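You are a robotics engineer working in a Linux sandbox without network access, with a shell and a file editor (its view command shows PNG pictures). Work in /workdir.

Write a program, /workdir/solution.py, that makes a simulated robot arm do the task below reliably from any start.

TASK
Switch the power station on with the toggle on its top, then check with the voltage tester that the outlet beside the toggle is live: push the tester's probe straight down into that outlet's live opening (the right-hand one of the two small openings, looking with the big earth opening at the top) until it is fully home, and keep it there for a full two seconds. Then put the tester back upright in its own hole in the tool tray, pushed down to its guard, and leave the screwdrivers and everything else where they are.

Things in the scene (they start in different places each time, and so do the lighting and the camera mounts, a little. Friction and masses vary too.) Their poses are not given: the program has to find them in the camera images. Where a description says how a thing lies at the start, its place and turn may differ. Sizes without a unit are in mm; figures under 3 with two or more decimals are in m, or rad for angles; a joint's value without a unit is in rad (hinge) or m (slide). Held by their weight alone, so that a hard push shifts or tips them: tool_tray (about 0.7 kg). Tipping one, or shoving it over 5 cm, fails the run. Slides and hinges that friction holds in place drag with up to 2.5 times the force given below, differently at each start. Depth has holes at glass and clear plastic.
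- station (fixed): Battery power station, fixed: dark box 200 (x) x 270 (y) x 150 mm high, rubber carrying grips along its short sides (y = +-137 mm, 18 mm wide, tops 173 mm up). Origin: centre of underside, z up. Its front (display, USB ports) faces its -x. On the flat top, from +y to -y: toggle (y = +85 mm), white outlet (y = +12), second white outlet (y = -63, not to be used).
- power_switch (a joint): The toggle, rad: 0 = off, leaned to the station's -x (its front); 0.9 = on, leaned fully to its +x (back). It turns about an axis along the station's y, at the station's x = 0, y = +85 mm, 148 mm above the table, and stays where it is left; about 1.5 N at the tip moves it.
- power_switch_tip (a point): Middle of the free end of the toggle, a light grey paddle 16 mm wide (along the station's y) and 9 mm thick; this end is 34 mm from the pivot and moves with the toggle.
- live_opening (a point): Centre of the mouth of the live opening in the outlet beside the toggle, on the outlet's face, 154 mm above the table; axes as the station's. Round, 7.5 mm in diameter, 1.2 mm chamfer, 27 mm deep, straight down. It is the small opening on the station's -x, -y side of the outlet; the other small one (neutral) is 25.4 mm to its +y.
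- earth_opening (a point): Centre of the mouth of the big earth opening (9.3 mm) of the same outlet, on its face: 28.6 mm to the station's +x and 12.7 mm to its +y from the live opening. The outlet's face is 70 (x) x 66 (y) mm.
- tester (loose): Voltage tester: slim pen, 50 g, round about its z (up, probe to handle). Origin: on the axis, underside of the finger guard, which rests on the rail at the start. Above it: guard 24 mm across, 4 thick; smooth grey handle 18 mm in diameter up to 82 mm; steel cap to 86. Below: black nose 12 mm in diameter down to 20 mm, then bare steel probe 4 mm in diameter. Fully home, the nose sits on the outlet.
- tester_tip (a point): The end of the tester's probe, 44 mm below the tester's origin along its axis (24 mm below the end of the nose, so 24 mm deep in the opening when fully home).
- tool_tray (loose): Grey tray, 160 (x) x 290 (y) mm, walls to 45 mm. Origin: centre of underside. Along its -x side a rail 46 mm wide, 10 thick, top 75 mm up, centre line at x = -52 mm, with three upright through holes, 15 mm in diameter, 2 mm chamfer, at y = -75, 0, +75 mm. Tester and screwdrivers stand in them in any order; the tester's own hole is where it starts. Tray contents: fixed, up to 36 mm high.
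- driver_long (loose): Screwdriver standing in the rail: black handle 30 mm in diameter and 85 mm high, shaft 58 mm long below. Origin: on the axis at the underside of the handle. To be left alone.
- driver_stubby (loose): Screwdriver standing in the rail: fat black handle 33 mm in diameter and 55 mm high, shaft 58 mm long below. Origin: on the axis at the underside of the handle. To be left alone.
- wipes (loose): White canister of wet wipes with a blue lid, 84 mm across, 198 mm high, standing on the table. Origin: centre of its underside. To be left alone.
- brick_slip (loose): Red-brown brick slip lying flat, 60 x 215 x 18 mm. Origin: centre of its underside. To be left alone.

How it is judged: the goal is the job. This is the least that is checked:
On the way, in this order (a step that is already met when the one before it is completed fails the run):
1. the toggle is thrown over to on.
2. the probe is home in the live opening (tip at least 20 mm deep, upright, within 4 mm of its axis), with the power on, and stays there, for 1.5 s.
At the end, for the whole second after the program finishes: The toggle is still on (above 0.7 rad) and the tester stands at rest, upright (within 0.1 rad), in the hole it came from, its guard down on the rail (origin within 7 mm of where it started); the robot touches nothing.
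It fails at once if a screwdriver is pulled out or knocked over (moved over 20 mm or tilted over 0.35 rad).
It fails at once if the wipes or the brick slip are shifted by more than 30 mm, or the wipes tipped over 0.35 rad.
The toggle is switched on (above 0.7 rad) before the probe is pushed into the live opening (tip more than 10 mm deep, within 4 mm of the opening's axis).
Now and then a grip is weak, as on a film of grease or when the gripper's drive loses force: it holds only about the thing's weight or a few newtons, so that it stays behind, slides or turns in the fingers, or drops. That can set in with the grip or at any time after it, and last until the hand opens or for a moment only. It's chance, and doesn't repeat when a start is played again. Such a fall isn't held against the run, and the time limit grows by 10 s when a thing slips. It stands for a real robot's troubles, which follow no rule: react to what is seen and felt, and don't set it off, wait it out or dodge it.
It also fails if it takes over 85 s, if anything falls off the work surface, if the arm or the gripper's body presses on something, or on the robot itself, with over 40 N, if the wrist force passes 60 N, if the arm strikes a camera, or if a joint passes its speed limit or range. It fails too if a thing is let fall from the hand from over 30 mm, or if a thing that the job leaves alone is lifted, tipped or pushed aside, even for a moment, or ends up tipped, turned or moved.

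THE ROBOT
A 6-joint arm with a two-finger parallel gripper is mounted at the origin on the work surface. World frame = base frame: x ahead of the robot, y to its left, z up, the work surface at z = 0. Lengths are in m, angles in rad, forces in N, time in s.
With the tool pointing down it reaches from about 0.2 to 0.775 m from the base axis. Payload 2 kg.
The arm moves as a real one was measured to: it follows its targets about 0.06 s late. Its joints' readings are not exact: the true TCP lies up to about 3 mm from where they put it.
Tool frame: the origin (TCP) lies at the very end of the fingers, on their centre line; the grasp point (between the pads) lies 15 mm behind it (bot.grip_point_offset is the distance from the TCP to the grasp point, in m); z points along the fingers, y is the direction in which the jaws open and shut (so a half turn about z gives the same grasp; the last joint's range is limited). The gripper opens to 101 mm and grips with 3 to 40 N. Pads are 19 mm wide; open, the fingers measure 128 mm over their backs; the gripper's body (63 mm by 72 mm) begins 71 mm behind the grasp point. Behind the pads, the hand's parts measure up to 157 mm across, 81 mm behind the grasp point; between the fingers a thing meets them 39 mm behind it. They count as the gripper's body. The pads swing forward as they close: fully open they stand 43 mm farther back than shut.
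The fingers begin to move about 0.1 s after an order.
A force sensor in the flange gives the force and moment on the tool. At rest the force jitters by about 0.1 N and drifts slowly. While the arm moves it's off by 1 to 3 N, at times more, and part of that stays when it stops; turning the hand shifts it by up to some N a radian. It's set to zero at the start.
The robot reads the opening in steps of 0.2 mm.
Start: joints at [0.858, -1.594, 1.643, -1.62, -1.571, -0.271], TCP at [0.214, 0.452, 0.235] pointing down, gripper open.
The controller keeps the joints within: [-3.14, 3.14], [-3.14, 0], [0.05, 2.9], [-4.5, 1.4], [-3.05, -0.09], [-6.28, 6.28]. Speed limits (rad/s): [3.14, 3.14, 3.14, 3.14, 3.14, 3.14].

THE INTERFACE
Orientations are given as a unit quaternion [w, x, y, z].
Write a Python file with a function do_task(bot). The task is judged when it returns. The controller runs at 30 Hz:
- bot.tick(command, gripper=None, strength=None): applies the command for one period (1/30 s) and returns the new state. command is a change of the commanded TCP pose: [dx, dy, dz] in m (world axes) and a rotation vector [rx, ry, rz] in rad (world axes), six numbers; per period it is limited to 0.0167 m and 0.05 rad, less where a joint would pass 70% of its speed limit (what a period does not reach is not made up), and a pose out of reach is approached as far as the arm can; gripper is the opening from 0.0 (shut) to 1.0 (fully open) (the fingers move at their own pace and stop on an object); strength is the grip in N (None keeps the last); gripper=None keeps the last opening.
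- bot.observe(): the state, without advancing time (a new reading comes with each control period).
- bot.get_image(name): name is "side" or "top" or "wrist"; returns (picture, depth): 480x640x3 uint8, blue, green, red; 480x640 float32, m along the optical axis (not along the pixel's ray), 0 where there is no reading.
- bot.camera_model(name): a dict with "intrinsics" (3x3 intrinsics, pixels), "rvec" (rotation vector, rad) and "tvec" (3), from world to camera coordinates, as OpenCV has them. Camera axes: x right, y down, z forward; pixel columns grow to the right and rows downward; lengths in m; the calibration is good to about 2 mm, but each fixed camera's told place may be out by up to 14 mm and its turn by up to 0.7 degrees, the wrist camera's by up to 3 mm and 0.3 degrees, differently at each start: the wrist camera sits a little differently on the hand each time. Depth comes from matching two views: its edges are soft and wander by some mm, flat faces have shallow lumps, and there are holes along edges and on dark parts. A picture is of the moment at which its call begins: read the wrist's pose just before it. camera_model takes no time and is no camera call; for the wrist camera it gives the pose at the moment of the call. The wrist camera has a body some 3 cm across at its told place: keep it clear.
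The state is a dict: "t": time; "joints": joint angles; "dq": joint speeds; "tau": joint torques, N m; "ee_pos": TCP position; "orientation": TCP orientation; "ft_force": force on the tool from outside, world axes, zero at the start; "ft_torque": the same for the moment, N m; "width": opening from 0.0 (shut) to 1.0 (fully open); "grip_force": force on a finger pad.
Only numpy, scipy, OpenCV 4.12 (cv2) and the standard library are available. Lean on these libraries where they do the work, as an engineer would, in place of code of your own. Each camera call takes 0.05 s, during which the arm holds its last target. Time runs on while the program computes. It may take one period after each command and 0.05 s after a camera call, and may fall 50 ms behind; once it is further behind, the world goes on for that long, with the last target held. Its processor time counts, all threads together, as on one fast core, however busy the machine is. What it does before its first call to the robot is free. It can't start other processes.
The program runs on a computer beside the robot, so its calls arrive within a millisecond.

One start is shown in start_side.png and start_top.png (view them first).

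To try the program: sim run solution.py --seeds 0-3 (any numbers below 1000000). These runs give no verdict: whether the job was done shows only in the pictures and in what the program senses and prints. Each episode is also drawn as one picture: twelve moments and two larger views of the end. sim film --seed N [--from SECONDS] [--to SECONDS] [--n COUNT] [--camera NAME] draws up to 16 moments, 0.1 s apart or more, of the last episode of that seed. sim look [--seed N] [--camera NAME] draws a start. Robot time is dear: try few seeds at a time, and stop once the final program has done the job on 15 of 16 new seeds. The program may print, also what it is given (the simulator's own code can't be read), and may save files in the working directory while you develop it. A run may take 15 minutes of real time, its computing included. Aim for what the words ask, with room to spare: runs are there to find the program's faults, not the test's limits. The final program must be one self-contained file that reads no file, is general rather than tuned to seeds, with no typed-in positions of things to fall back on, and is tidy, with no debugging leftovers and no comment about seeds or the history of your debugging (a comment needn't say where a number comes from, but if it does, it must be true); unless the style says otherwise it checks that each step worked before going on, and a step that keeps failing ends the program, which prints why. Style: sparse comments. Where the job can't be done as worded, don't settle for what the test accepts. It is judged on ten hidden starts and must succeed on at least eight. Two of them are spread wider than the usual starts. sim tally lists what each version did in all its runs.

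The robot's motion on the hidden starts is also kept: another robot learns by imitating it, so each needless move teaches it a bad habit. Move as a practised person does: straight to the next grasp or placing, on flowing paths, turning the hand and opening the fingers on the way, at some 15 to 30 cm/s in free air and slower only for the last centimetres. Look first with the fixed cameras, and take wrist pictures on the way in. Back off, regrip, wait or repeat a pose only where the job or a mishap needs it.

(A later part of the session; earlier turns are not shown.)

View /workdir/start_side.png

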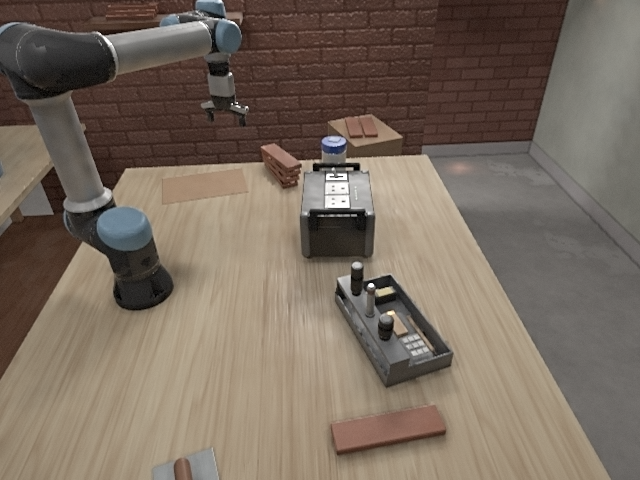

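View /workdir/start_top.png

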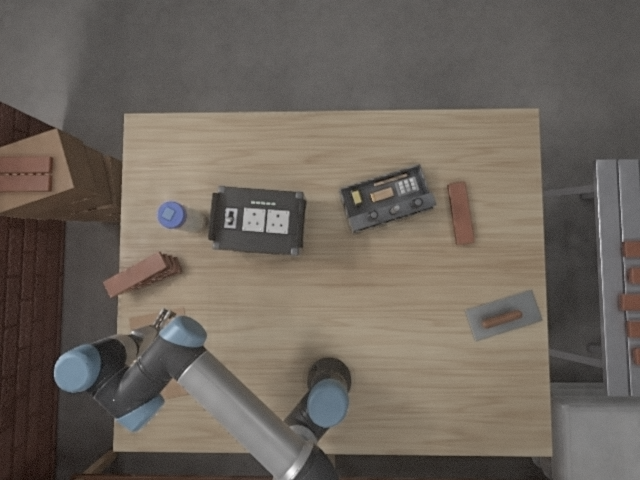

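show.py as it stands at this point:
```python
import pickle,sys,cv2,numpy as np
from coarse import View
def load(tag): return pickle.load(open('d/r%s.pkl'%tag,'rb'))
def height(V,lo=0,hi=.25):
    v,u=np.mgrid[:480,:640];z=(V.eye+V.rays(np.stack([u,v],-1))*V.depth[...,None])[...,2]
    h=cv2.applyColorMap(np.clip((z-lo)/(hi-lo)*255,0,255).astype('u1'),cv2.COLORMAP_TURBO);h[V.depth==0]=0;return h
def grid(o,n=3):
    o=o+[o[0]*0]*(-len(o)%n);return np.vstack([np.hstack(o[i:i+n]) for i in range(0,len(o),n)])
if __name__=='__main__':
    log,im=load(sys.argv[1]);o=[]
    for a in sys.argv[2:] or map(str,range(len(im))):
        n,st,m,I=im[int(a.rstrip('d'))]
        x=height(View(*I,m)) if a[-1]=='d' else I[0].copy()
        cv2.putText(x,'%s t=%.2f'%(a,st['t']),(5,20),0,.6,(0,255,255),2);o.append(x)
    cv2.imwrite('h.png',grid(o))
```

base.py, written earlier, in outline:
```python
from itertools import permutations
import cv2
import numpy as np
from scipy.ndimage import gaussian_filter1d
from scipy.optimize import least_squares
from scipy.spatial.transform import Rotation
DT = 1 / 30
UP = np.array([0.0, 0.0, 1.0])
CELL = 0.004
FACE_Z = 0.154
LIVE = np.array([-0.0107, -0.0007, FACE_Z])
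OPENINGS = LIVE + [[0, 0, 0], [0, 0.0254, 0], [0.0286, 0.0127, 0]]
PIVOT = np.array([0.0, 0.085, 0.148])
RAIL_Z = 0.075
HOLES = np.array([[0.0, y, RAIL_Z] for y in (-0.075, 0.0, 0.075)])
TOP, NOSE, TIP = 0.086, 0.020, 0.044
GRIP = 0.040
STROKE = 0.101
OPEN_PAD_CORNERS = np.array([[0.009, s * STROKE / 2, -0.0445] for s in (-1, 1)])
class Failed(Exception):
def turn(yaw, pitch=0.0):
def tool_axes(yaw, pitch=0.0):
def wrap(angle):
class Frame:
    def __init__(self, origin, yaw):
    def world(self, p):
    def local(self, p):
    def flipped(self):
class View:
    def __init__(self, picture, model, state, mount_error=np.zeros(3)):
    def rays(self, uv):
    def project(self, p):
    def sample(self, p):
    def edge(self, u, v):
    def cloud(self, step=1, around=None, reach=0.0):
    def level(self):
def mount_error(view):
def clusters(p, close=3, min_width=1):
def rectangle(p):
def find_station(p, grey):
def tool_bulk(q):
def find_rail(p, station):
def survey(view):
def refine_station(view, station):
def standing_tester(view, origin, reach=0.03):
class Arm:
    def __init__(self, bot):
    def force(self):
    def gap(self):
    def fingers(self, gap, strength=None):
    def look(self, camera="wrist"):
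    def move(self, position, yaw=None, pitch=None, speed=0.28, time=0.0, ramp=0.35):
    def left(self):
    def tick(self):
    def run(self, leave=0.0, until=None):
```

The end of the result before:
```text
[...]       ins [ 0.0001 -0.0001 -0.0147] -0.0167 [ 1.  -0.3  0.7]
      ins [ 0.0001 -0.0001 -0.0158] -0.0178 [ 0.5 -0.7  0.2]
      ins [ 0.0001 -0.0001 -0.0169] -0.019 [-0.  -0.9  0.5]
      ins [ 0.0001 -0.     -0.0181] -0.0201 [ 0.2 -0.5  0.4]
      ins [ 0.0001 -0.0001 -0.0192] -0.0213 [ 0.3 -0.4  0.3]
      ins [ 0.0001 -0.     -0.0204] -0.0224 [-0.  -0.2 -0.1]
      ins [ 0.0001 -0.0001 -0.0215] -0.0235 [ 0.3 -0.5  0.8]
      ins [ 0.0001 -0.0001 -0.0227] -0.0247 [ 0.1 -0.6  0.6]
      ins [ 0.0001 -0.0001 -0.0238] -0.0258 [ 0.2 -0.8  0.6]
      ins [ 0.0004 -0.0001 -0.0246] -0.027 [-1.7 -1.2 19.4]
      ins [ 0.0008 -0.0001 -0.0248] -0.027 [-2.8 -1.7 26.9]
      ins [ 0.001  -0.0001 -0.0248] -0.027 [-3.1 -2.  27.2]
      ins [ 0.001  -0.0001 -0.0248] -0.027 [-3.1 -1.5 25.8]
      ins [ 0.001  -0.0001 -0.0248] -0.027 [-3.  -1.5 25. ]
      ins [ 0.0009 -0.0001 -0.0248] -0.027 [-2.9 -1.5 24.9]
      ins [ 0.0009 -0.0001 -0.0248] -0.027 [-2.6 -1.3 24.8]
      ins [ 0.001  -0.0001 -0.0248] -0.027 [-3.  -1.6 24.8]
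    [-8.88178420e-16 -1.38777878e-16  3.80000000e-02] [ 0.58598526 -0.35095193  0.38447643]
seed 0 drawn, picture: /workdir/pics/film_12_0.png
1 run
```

```bash
cd /workdir; python3 show.py 17352 3 5 7 8 8d 11 12 13 14 15 16 17; python3 - <<'E'
from show import *
log,im=load('17352')
for s,c,g in log[::5]: print(round(s['t'],2),s['ee_pos'].round(4),s['ft_force'].round(1),s['ft_torque'].round(2),round(s['width']*101,1),round(s['grip_force'],1))
E
```

View /workdir/h.png

View /workdir/pics/film_12_0.png

```text
0.13 [0.2138 0.452  0.235 ] [-0.2 -0.1  0.1] [0.01 0.01 0.  ] 100.9 0.0
0.3 [0.2185 0.4496 0.2349] [-2.1  0.4  0.3] [0.08 0.22 0.  ] 94.7 0.0
0.47 [0.247  0.4349 0.234 ] [ 0.4  0.2 -0.6] [ 0.01  0.03 -0.  ] 76.7 0.0
0.63 [0.2879 0.4138 0.2327] [ 2.6 -0.2 -0.6] [-0.03 -0.1  -0.03] 50.3 0.0
0.8 [0.329  0.3926 0.2315] [ 4.2 -1.9 -0.7] [-0.09 -0.16 -0.03] 26.1 0.0
0.97 [0.3701 0.3713 0.2302] [ 5.3 -4.1 -1. ] [-0.12 -0.2  -0.05] 4.8 0.0
1.13 [0.4111 0.3501 0.229 ] [ 7.6 -4.5 -0.6] [-0.17 -0.25 -0.08] -0.0 0.0
1.3 [0.4521 0.329  0.2277] [ 7.  -7.1 -0.3] [-0.24 -0.26 -0.1 ] -0.0 0.0
1.52 [0.4933 0.3079 0.226 ] [ 8.5 -8.1  0.6] [-0.27 -0.24 -0.11] -0.0 0.0
1.68 [0.5283 0.2892 0.2125] [  9.6 -11.3   0.6] [-0.47 -0.49 -0.12] -0.0 0.0
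1.85 [0.5386 0.2826 0.1857] [  9.8 -11.3  -0.6] [-0.42 -0.37 -0.13] -0.0 0.0
2.02 [0.5386 0.2819 0.1679] [  8.7 -10.8  -0.7] [-0.37 -0.29 -0.13] -0.0 0.0
2.18 [0.5414 0.2812 0.1659] [  8.3 -10.5  -0.3] [-0.36 -0.28 -0.12] -0.0 0.0
2.35 [0.5479 0.2794 0.166 ] [  8.7 -11.2  -0.6] [-0.38 -0.29 -0.12] -0.0 0.0
2.52 [0.5538 0.2778 0.1661] [  1.3 -10.3   6. ] [-0.16  1.98 -0.18] 0.0 3.6
2.68 [0.5604 0.2761 0.1663] [  3.9 -10.    3.8] [-0.08  1.17 -0.16] 0.0 2.4
2.85 [0.5667 0.2743 0.1663] [  2.1 -11.    7.3] [-0.28  1.76 -0.16] 0.0 3.6
3.02 [0.573  0.2725 0.166 ] [  3.1 -10.7   1.8] [-0.04  1.76 -0.17] 0.0 3.7
3.18 [0.5734 0.2724 0.1659] [-10.5  -8.9   8.9] [ 0.23  6.13 -0.21] 0.0 10.8
3.35 [0.5722 0.2724 0.1747] [  9.3 -12.1  -2.1] [-0.42 -0.4  -0.14] -0.0 0.0
3.57 [0.5612 0.2752 0.2142] [  8.9 -11.4  -1.2] [-0.32 -0.27 -0.12] -0.0 0.0
3.73 [0.5552 0.2628 0.2326] [ 9.  -8.9  0.3] [-0.12 -0.31 -0.11] 19.8 0.0
3.9 [0.5512 0.2222 0.2306] [  9.1 -10.6  -0.9] [-0.35 -0.3  -0.12] 41.1 0.0
4.07 [0.5471 0.1765 0.2287] [  8.9 -10.2   0.8] [-0.34 -0.3  -0.13] 45.1 0.0
4.23 [0.5429 0.1308 0.2268] [  8.9 -10.6   0.1] [-0.35 -0.3  -0.12] 45.1 0.0
4.4 [0.5388 0.0852 0.2249] [ 8.2 -8.9 -0.2] [-0.33 -0.3  -0.12] 45.1 0.0
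4.57 [0.5347 0.0397 0.2229] [ 9.4 -8.7 -0.6] [-0.31 -0.3  -0.11] 45.1 0.0
4.73 [ 0.5305 -0.0059  0.221 ] [ 9.2 -9.   0.2] [-0.3  -0.28 -0.1 ] 45.1 0.0
4.9 [ 0.5264 -0.0516  0.2191] [ 9.  -8.6  0. ] [-0.28 -0.29 -0.1 ] 45.1 0.0
5.07 [ 0.5222 -0.0971  0.2172] [ 8.7 -8.5 -1.1] [-0.27 -0.29 -0.1 ] 45.1 0.0
5.28 [ 0.5188 -0.1357  0.2126] [ 8.8 -9.2  0.5] [-0.47 -0.27 -0.1 ] 45.1 0.0
5.45 [ 0.5176 -0.1479  0.1903] [ 8.2 -8.1  0.1] [-0.32 -0.28 -0.09] 45.1 0.0
5.67 [ 0.5175 -0.1481  0.174 ] [ 8.8 -7.8  0.4] [-0.27 -0.3  -0.11] 45.1 0.0
5.83 [ 0.5177 -0.1484  0.1675] [ 8.7 -7.7  0.4] [-0.26 -0.28 -0.09] 45.1 0.0
6.0 [ 0.5176 -0.1488  0.1503] [ 9.2 -7.1  0.4] [-0.25 -0.29 -0.09] 45.1 0.0
6.17 [ 0.5176 -0.1492  0.1308] [ 8.4 -7.8  0.5] [-0.26 -0.32 -0.1 ] 45.1 0.0
6.33 [ 0.5174 -0.1495  0.1162] [ 8.4 -7.7 -0.2] [-0.25 -0.29 -0.11] 45.1 0.0
6.5 [ 0.5175 -0.1496  0.1133] [ 8.6 -7.6  0.3] [-0.27 -0.28 -0.1 ] 45.1 0.0
6.72 [ 0.5176 -0.1497  0.1135] [ 8.3 -7.8  0.1] [-0.26 -0.3  -0.1 ] 42.1 0.0
6.88 [ 0.5176 -0.1496  0.1134] [ 8.4 -7.6  0.2] [-0.25 -0.29 -0.09] 20.8 0.0
7.05 [ 0.5177 -0.1497  0.1136] [ 8.3 -7.4  2.7] [-0.13 -0.22 -0.09] 16.8 26.2
7.22 [ 0.5177 -0.1497  0.1136] [ 8.1 -7.3  2.5] [-0.15 -0.23 -0.1 ] 16.8 26.2
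7.38 [ 0.5177 -0.1497  0.1136] [ 8.4 -7.5  2.6] [-0.15 -0.22 -0.1 ] 16.8 26.2
7.6 [ 0.5173 -0.1495  0.1158] [ 8.8 -7.5 -2.2] [-0.26 -0.3  -0.09] 16.8 26.0
7.77 [ 0.5173 -0.1495  0.1412] [ 8.3 -7.3 -2. ] [-0.26 -0.28 -0.11] 16.8 26.0
7.93 [ 0.5176 -0.1497  0.1853] [ 8.4 -6.4 -0.6] [-0.27 -0.28 -0.1 ] 16.8 26.0
8.15 [ 0.5176 -0.1485  0.2263] [ 7.8 -9.2 -0.2] [-0.44 -0.29 -0.1 ] 16.8 26.0
8.32 [ 0.5193 -0.129   0.2444] [ 8.3 -9.8  0.2] [-0.49 -0.27 -0.11] 16.8 26.0
8.48 [ 0.5222 -0.0857  0.2476] [ 8.5 -9.1 -0. ] [-0.3  -0.29 -0.1 ] 16.8 26.0
8.65 [ 0.5254 -0.04    0.2506] [  8.7 -10.6  -1.3] [-0.31 -0.29 -0.1 ] 16.8 26.0
8.82 [0.5287 0.0056 0.2537] [ 8.4 -9.  -1.5] [-0.31 -0.28 -0.11] 16.8 26.0
9.03 [0.532  0.0509 0.2566] [  8.9 -11.    0.7] [-0.37 -0.3  -0.12] 16.8 26.0
9.2 [0.5352 0.0966 0.2597] [  9.  -11.1  -1. ] [-0.35 -0.3  -0.12] 16.8 26.0
9.37 [0.5385 0.1422 0.2627] [  8.9 -10.7  -0.9] [-0.36 -0.31 -0.12] 16.8 26.0
9.58 [0.5412 0.1806 0.2652] [ 9.  -9.9 -0.3] [-0.15 -0.31 -0.13] 16.8 26.1
9.75 [0.5419 0.1921 0.2659] [  8.9 -11.6  -0.8] [-0.35 -0.32 -0.14] 16.8 26.1
9.97 [0.5421 0.192  0.2651] [  8.3 -11.8   0.3] [-0.41 -0.28 -0.13] 16.8 26.1
10.13 [0.5416 0.1906 0.2465] [  9.8 -10.8  -2.7] [-0.38 -0.33 -0.13] 16.8 26.1
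10.35 [0.5416 0.1902 0.2424] [  9.  -11.5  -0.5] [-0.4  -0.31 -0.14] 16.8 26.1
10.52 [0.5416 0.1902 0.2401] [  8.8 -11.   -0.4] [-0.37 -0.3  -0.12] 16.8 26.1
10.68 [0.5417 0.1902 0.2344] [  9.8 -11.5   0.6] [-0.52 -0.45 -0.14] 16.8 26.0
10.85 [0.5417 0.1902 0.2287] [  9.2 -11.5   0.2] [-0.59 -0.52 -0.12] 16.8 26.0
11.02 [0.5418 0.1901 0.223 ] [  9.7 -11.8  -0.2] [-0.62 -0.54 -0.14] 16.8 26.0
11.18 [0.5417 0.1901 0.2172] [  9.2 -11.6  -0.5] [-0.65 -0.53 -0.13] 16.8 26.0
11.35 [0.542  0.1901 0.2119] [  7.2 -12.4  18.7] [-0.91  0.1  -0.12] 16.8 28.1
11.52 [0.5426 0.1902 0.2117] [  6.  -12.8  24.2] [-1.08  0.72 -0.13] 16.8 28.7
11.73 [0.5426 0.1899 0.2117] [  6.8 -11.1  23.4] [-0.5   0.6  -0.13] 16.8 28.6
11.9 [0.5419 0.1782 0.2118] [14.4 13.3 19.9] [ 8.89 -2.28 -0.15] 16.8 49.1
12.07 [0.5377 0.1429 0.2097] [ 20.  47. -29.] [20.33 -4.25 -0.4 ] 27.8 67.6
12.23 [0.5349 0.0927 0.2109] [10.7 -7.8  7.2] [ 1.93 -1.02 -0.22] 30.3 33.1
12.4 [0.5316 0.0453 0.2115] [ 8.3 -8.   0.3] [ 0.22 -0.37 -0.16] 22.5 21.1
12.57 [ 5.282e-01 -4.000e-04  2.118e-01] [ 8.8 -7.4 -0.2] [-0.29 -0.3  -0.11] 0.3 0.0
12.73 [ 0.525  -0.0457  0.2122] [ 8.2 -8.7  0.2] [-0.28 -0.28 -0.1 ] -0.0 0.0
12.9 [ 0.5218 -0.091   0.2128] [ 8.4 -8.  -0.6] [-0.3  -0.28 -0.11] -0.0 0.0
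13.07 [ 0.5188 -0.1326  0.2132] [ 9.  -8.3  0.1] [-0.44 -0.28 -0.1 ] -0.0 0.0
13.23 [ 0.5176 -0.1493  0.2133] [ 8.5 -8.2 -0.4] [-0.39 -0.27 -0.1 ] -0.0 0.0
13.45 [ 0.5178 -0.1498  0.2098] [ 7.9 -7.   2.2] [-0.26 -0.28 -0.1 ] -0.0 0.0
13.62 [ 0.5179 -0.1498  0.1781] [ 8.1 -7.5 -0.7] [-0.29 -0.27 -0.09] -0.0 0.0
13.78 [ 0.5172 -0.1494  0.1433] [ 8.4 -7.5 -1. ] [-0.24 -0.29 -0.11] -0.0 0.0
14.0 [ 0.5176 -0.1496  0.1383] [ 8.1 -7.1  0.6] [-0.24 -0.27 -0.09] -0.0 0.0
14.17 [ 0.5176 -0.1497  0.1364] [ 8.2 -7.2  0.9] [-0.25 -0.28 -0.09] -0.0 0.0
14.33 [ 0.5176 -0.1497  0.1305] [ 8.4 -7.8  0.3] [-0.28 -0.29 -0.09] -0.0 0.0
14.5 [ 0.5176 -0.1497  0.1239] [ 8.5 -7.4  0.6] [-0.25 -0.28 -0.1 ] -0.0 0.0
14.67 [ 0.5176 -0.1497  0.1173] [ 8.6 -7.6  0.1] [-0.26 -0.3  -0.1 ] -0.0 0.0
14.83 [ 0.5175 -0.1496  0.1124] [ 8.3 -7.9 -0.1] [-0.26 -0.29 -0.1 ] -0.0 0.0
15.0 [ 0.5176 -0.1497  0.1114] [ 8.6 -7.9  0. ] [-0.27 -0.29 -0.1 ] -0.0 0.0
15.17 [ 0.5176 -0.1497  0.1114] [ 8.4 -7.8  0.3] [-0.26 -0.28 -0.09] 15.5 0.0
15.33 [ 0.5176 -0.1497  0.1114] [ 8.6 -7.8  0.3] [-0.26 -0.3  -0.1 ] 36.8 0.0
15.5 [ 0.5176 -0.1496  0.1115] [ 8.7 -8.1 -0.1] [-0.26 -0.29 -0.11] 45.1 0.0
15.67 [ 0.5172 -0.1495  0.1212] [ 9.2 -7.7 -2.6] [-0.25 -0.29 -0.09] 45.1 0.0
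15.83 [ 0.5175 -0.1496  0.1597] [ 8.7 -7.5 -0.1] [-0.29 -0.26 -0.09] 45.1 0.0
16.0 [ 0.5179 -0.1499  0.1962] [ 8.4 -7.8  1.6] [-0.27 -0.28 -0.1 ] 45.1 0.0
Traceback (most recent call last):
  File "/workdir/show.py", line 12, in <module>
    n,st,m,I=im[int(a.rstrip('d'))]
             ~~^^^^^^^^^^^^^^^^^^^^
IndexError: list index out of range
```

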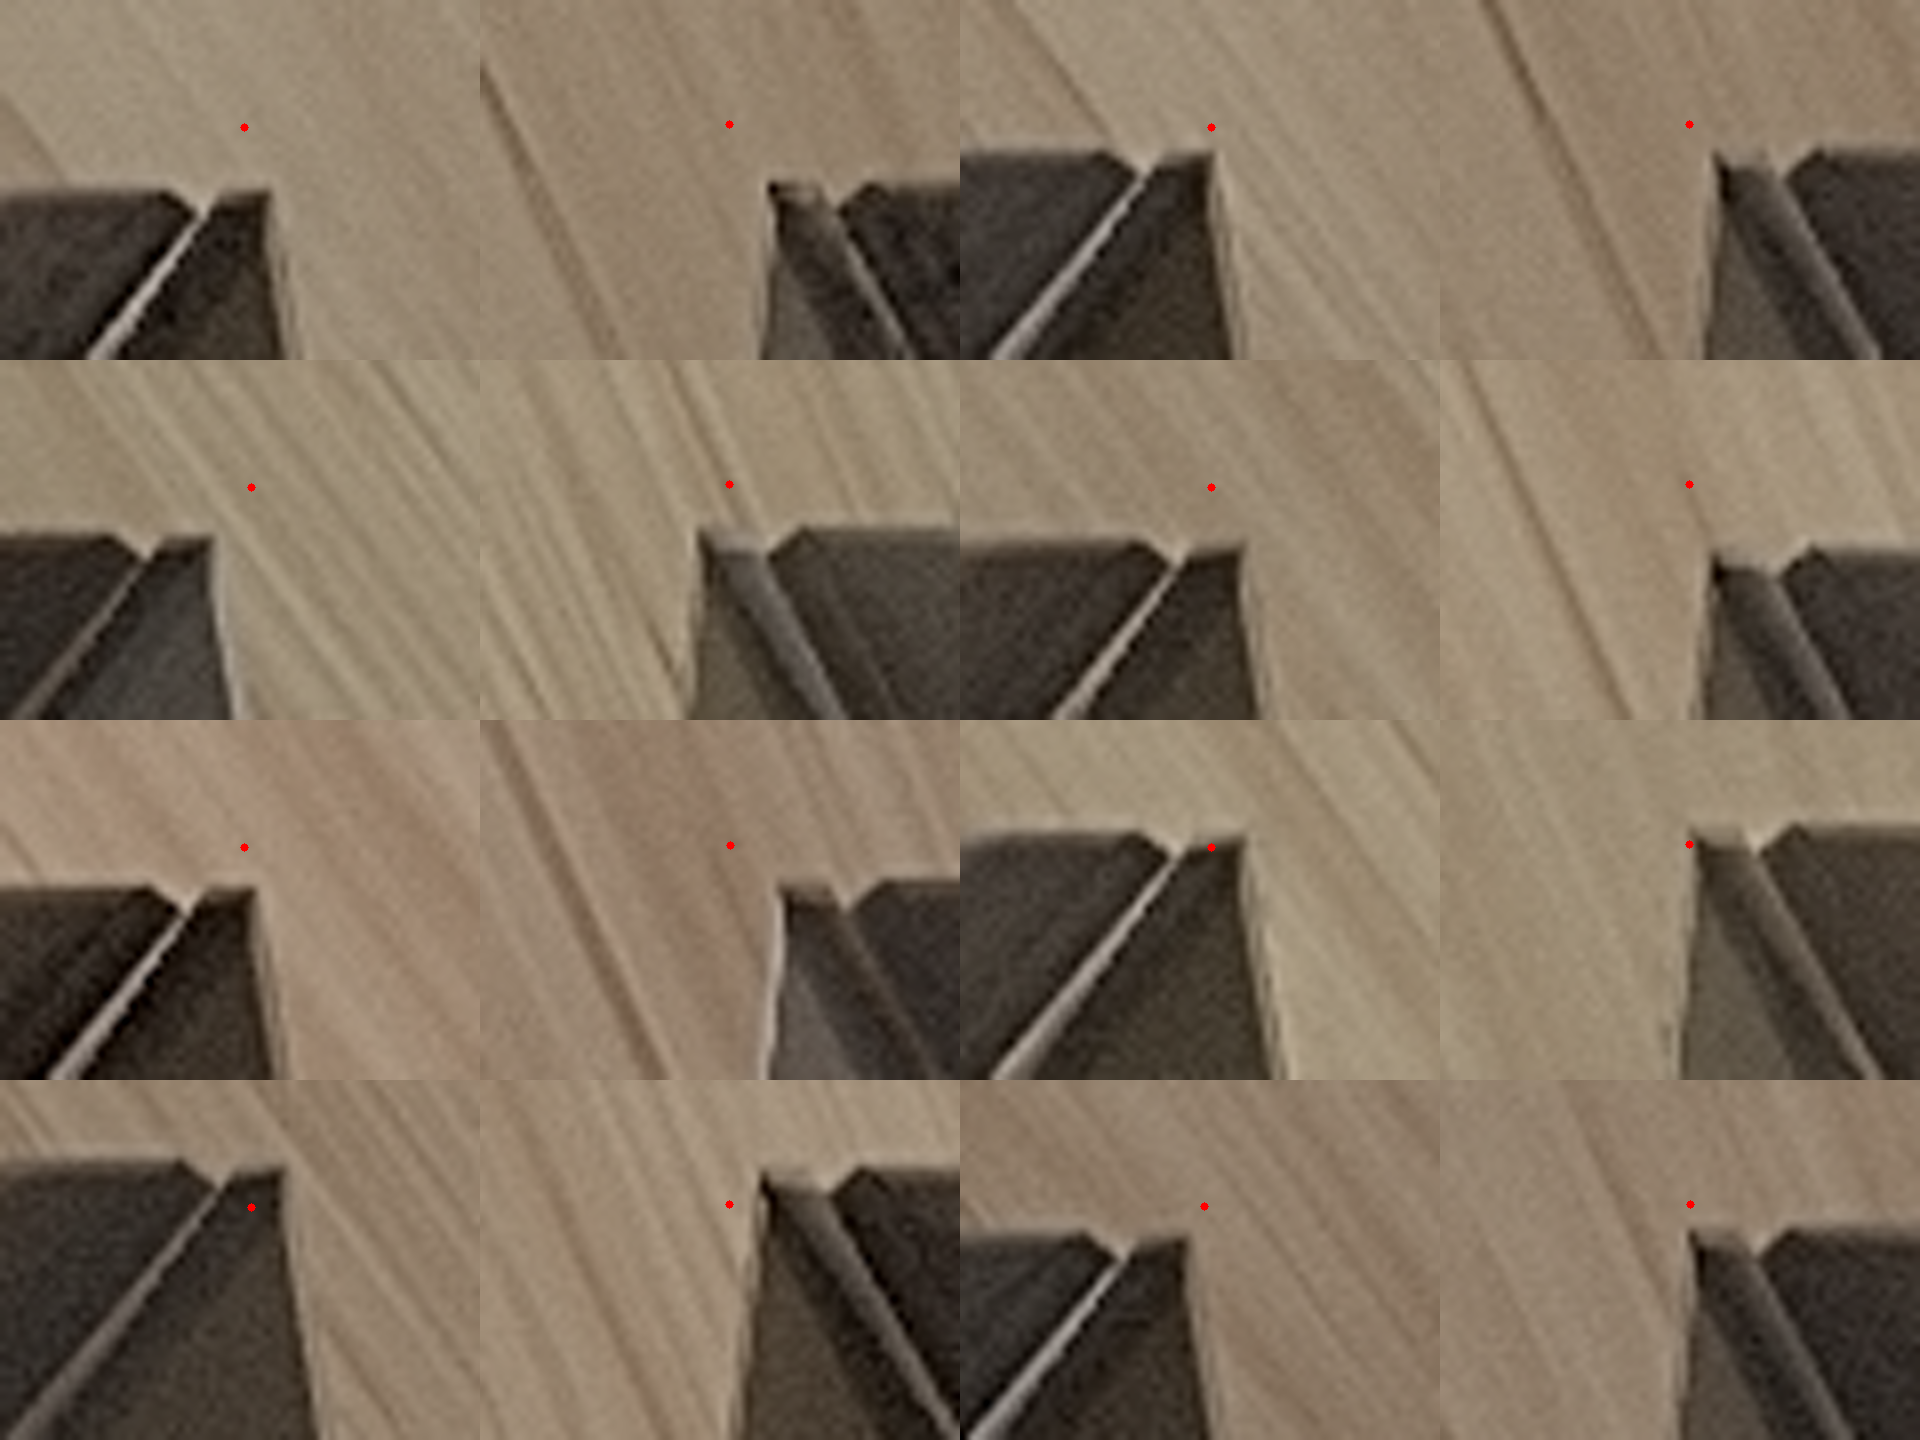

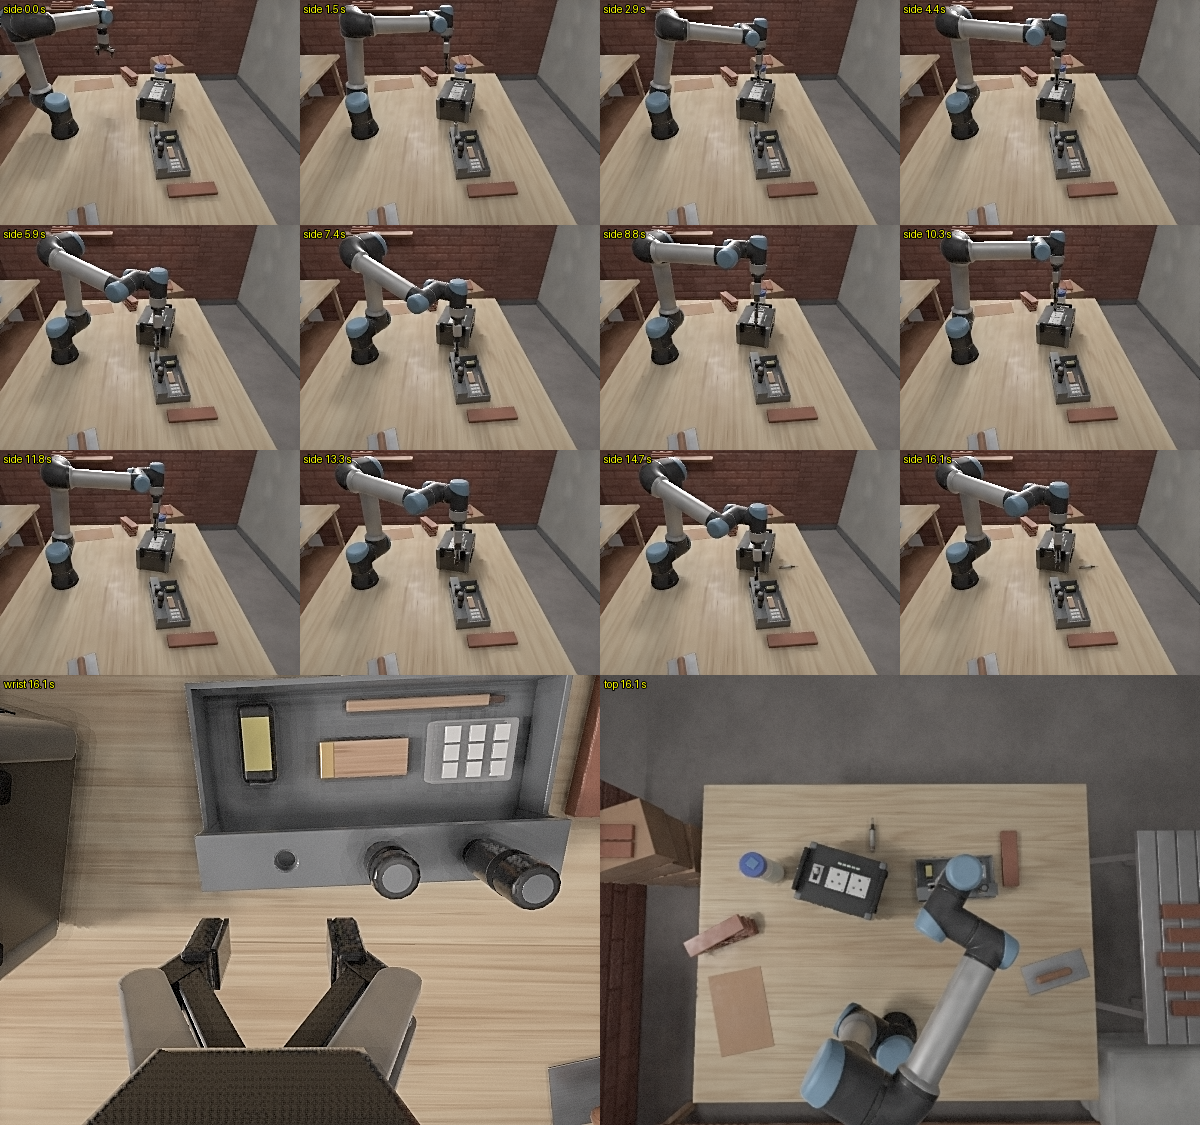

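```bash
cd /workdir; python3 - <<'E'
from show import *
log,im=load('17352');o=[]
for i,(n,s,m,I) in enumerate(im): print(i,s['t'])
z=lambda I:cv2.resize(I[165:345,180:420],(640,480),interpolation=cv2.INTER_CUBIC)
o=[im[3][3][0]]+[z(im[i][3][0]) for i in (7,8,9,11,12,13)]+[z(height(View(*im[i][3],im[i][2]),.15,.32)) for i in (9,11)]
cv2.imwrite('h.png',grid(o))
E
```

View /workdir/h.png

```text
0 0.0
1 0.05
2 1.3333
3 3.4167
4 5.0667
5 5.5167
6 6.5333
7 7.3833
8 7.9667
9 8.8167
10 9.3667
11 9.8167
12 10.2667
13 11.55
14 13.2333
15 13.85
16 16.1
```

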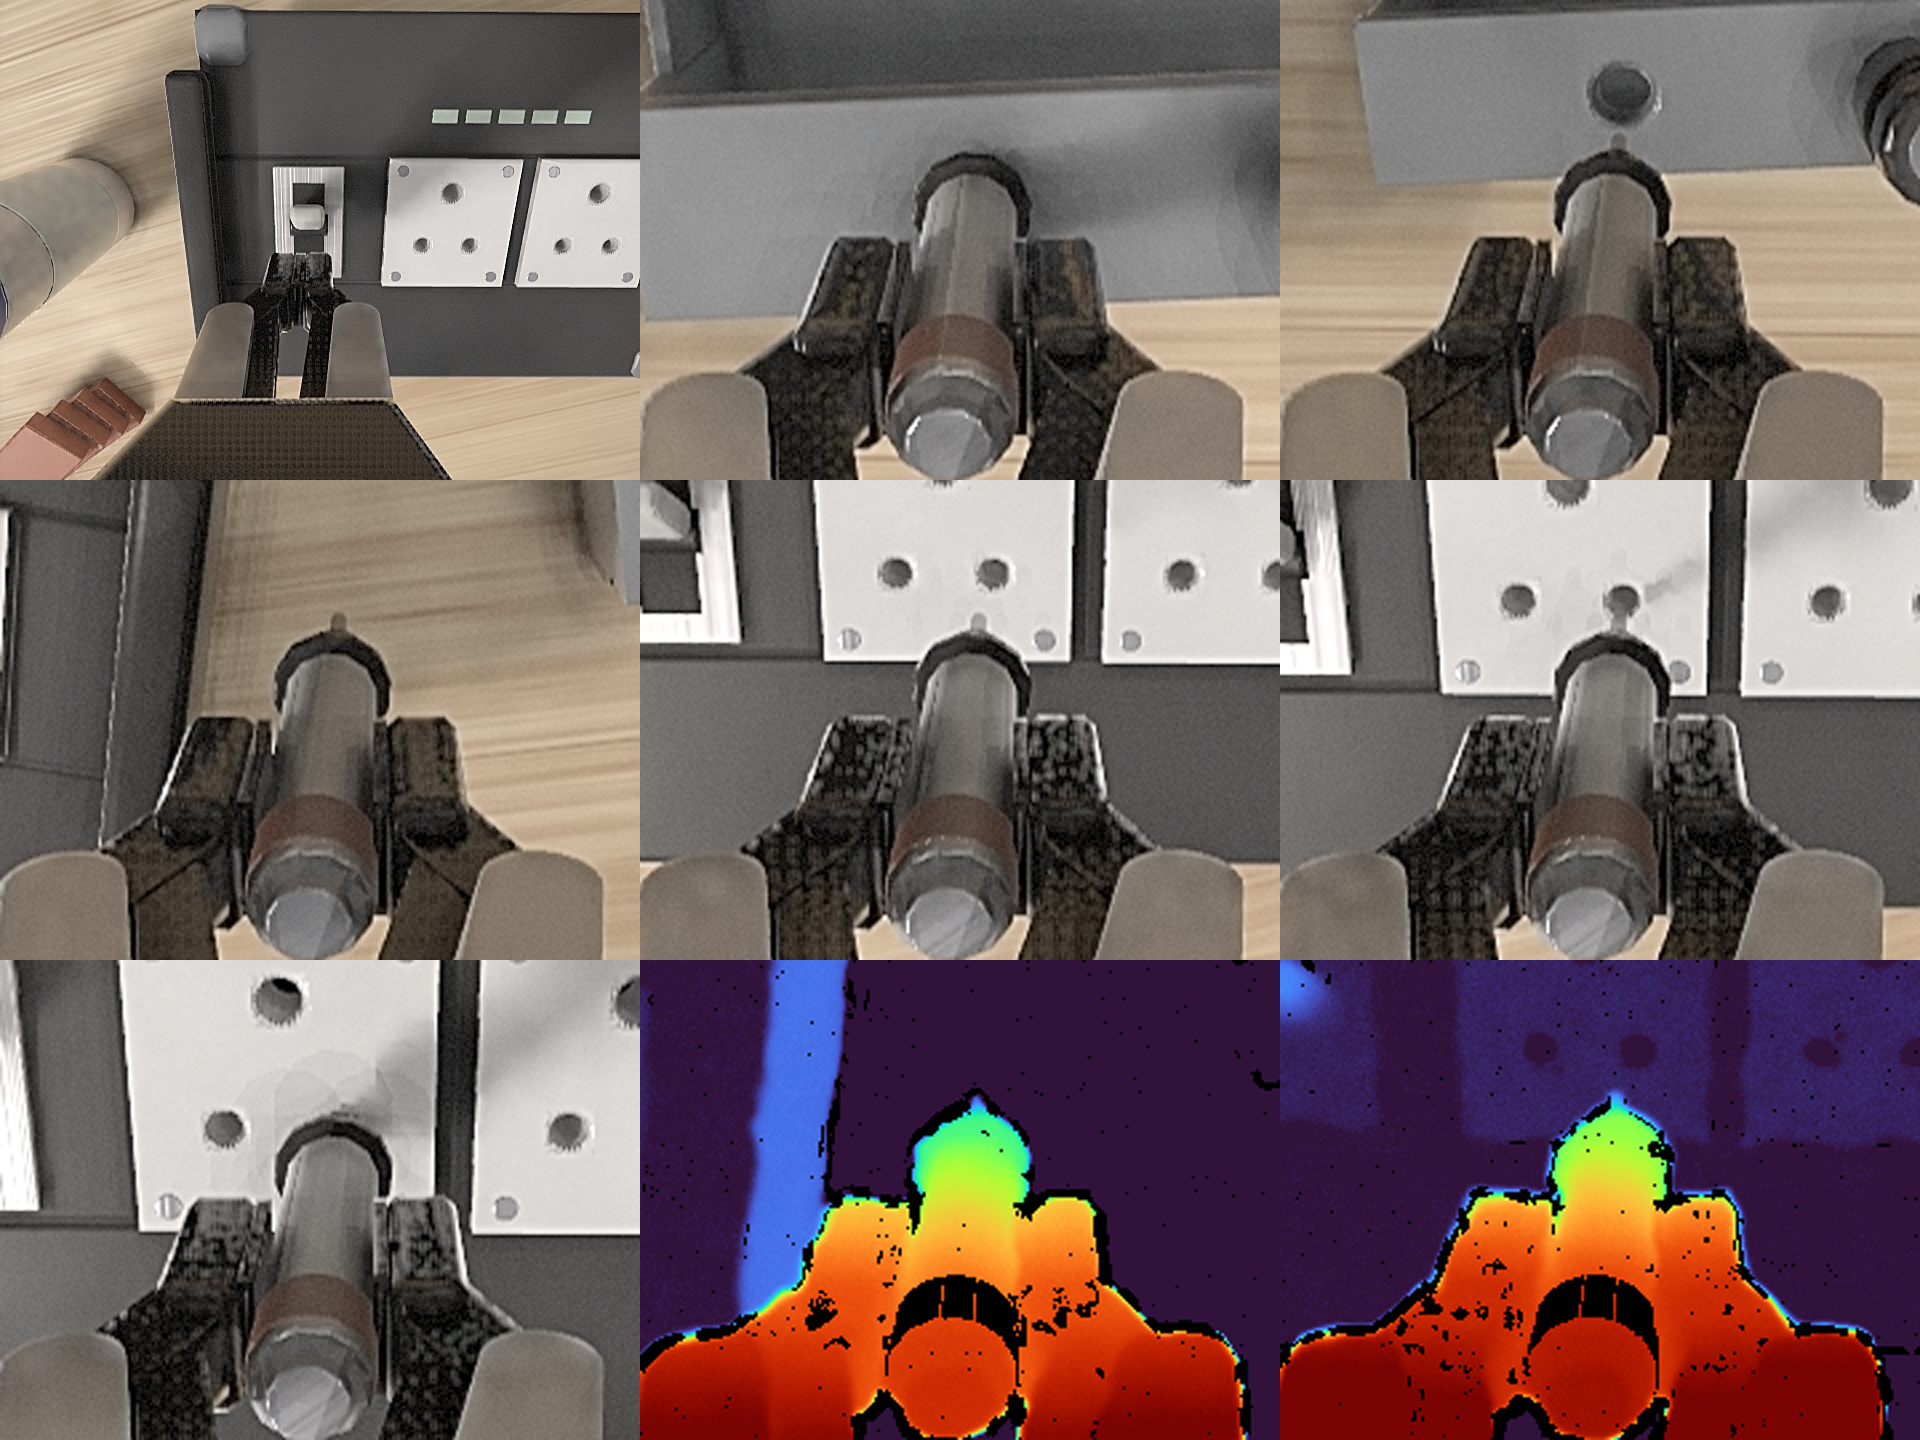

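```bash
cd /workdir; python3 - <<'E'
from base import *
from show import load
import time
log,im=load('17352');e=mount_error(View(im[0][3],im[0][2],im[0][1]))
o=[]
for i in (6,7,8,9,11,13):
    n,s,m,I=im[i];V=View(I,m,s,e);q=(V.cloud()[0]-V.tcp)@V.tool
    q=q[(abs(q[:,1])<.003)&(abs(q[:,0])<.03)&(abs(q[:,2]-.02)<.08)]
    c=np.full((1000,320,3),255,'u1')
    for x in (-9,0,9): cv2.line(c,(160+x*6,0),(160+x*6,999),(200,200,255))
    for z in (-46,-42,0,36,40,84): cv2.line(c,(0,400+z*6),(320,400+z*6),(255,200,200))
    for p in q: cv2.circle(c,(int(160+p[0]*6000),int(400+p[2]*6000)),1,(0,0,0))
    o.append(c)
cv2.imwrite('h.png',np.hstack(o))
E
```

View /workdir/h.png

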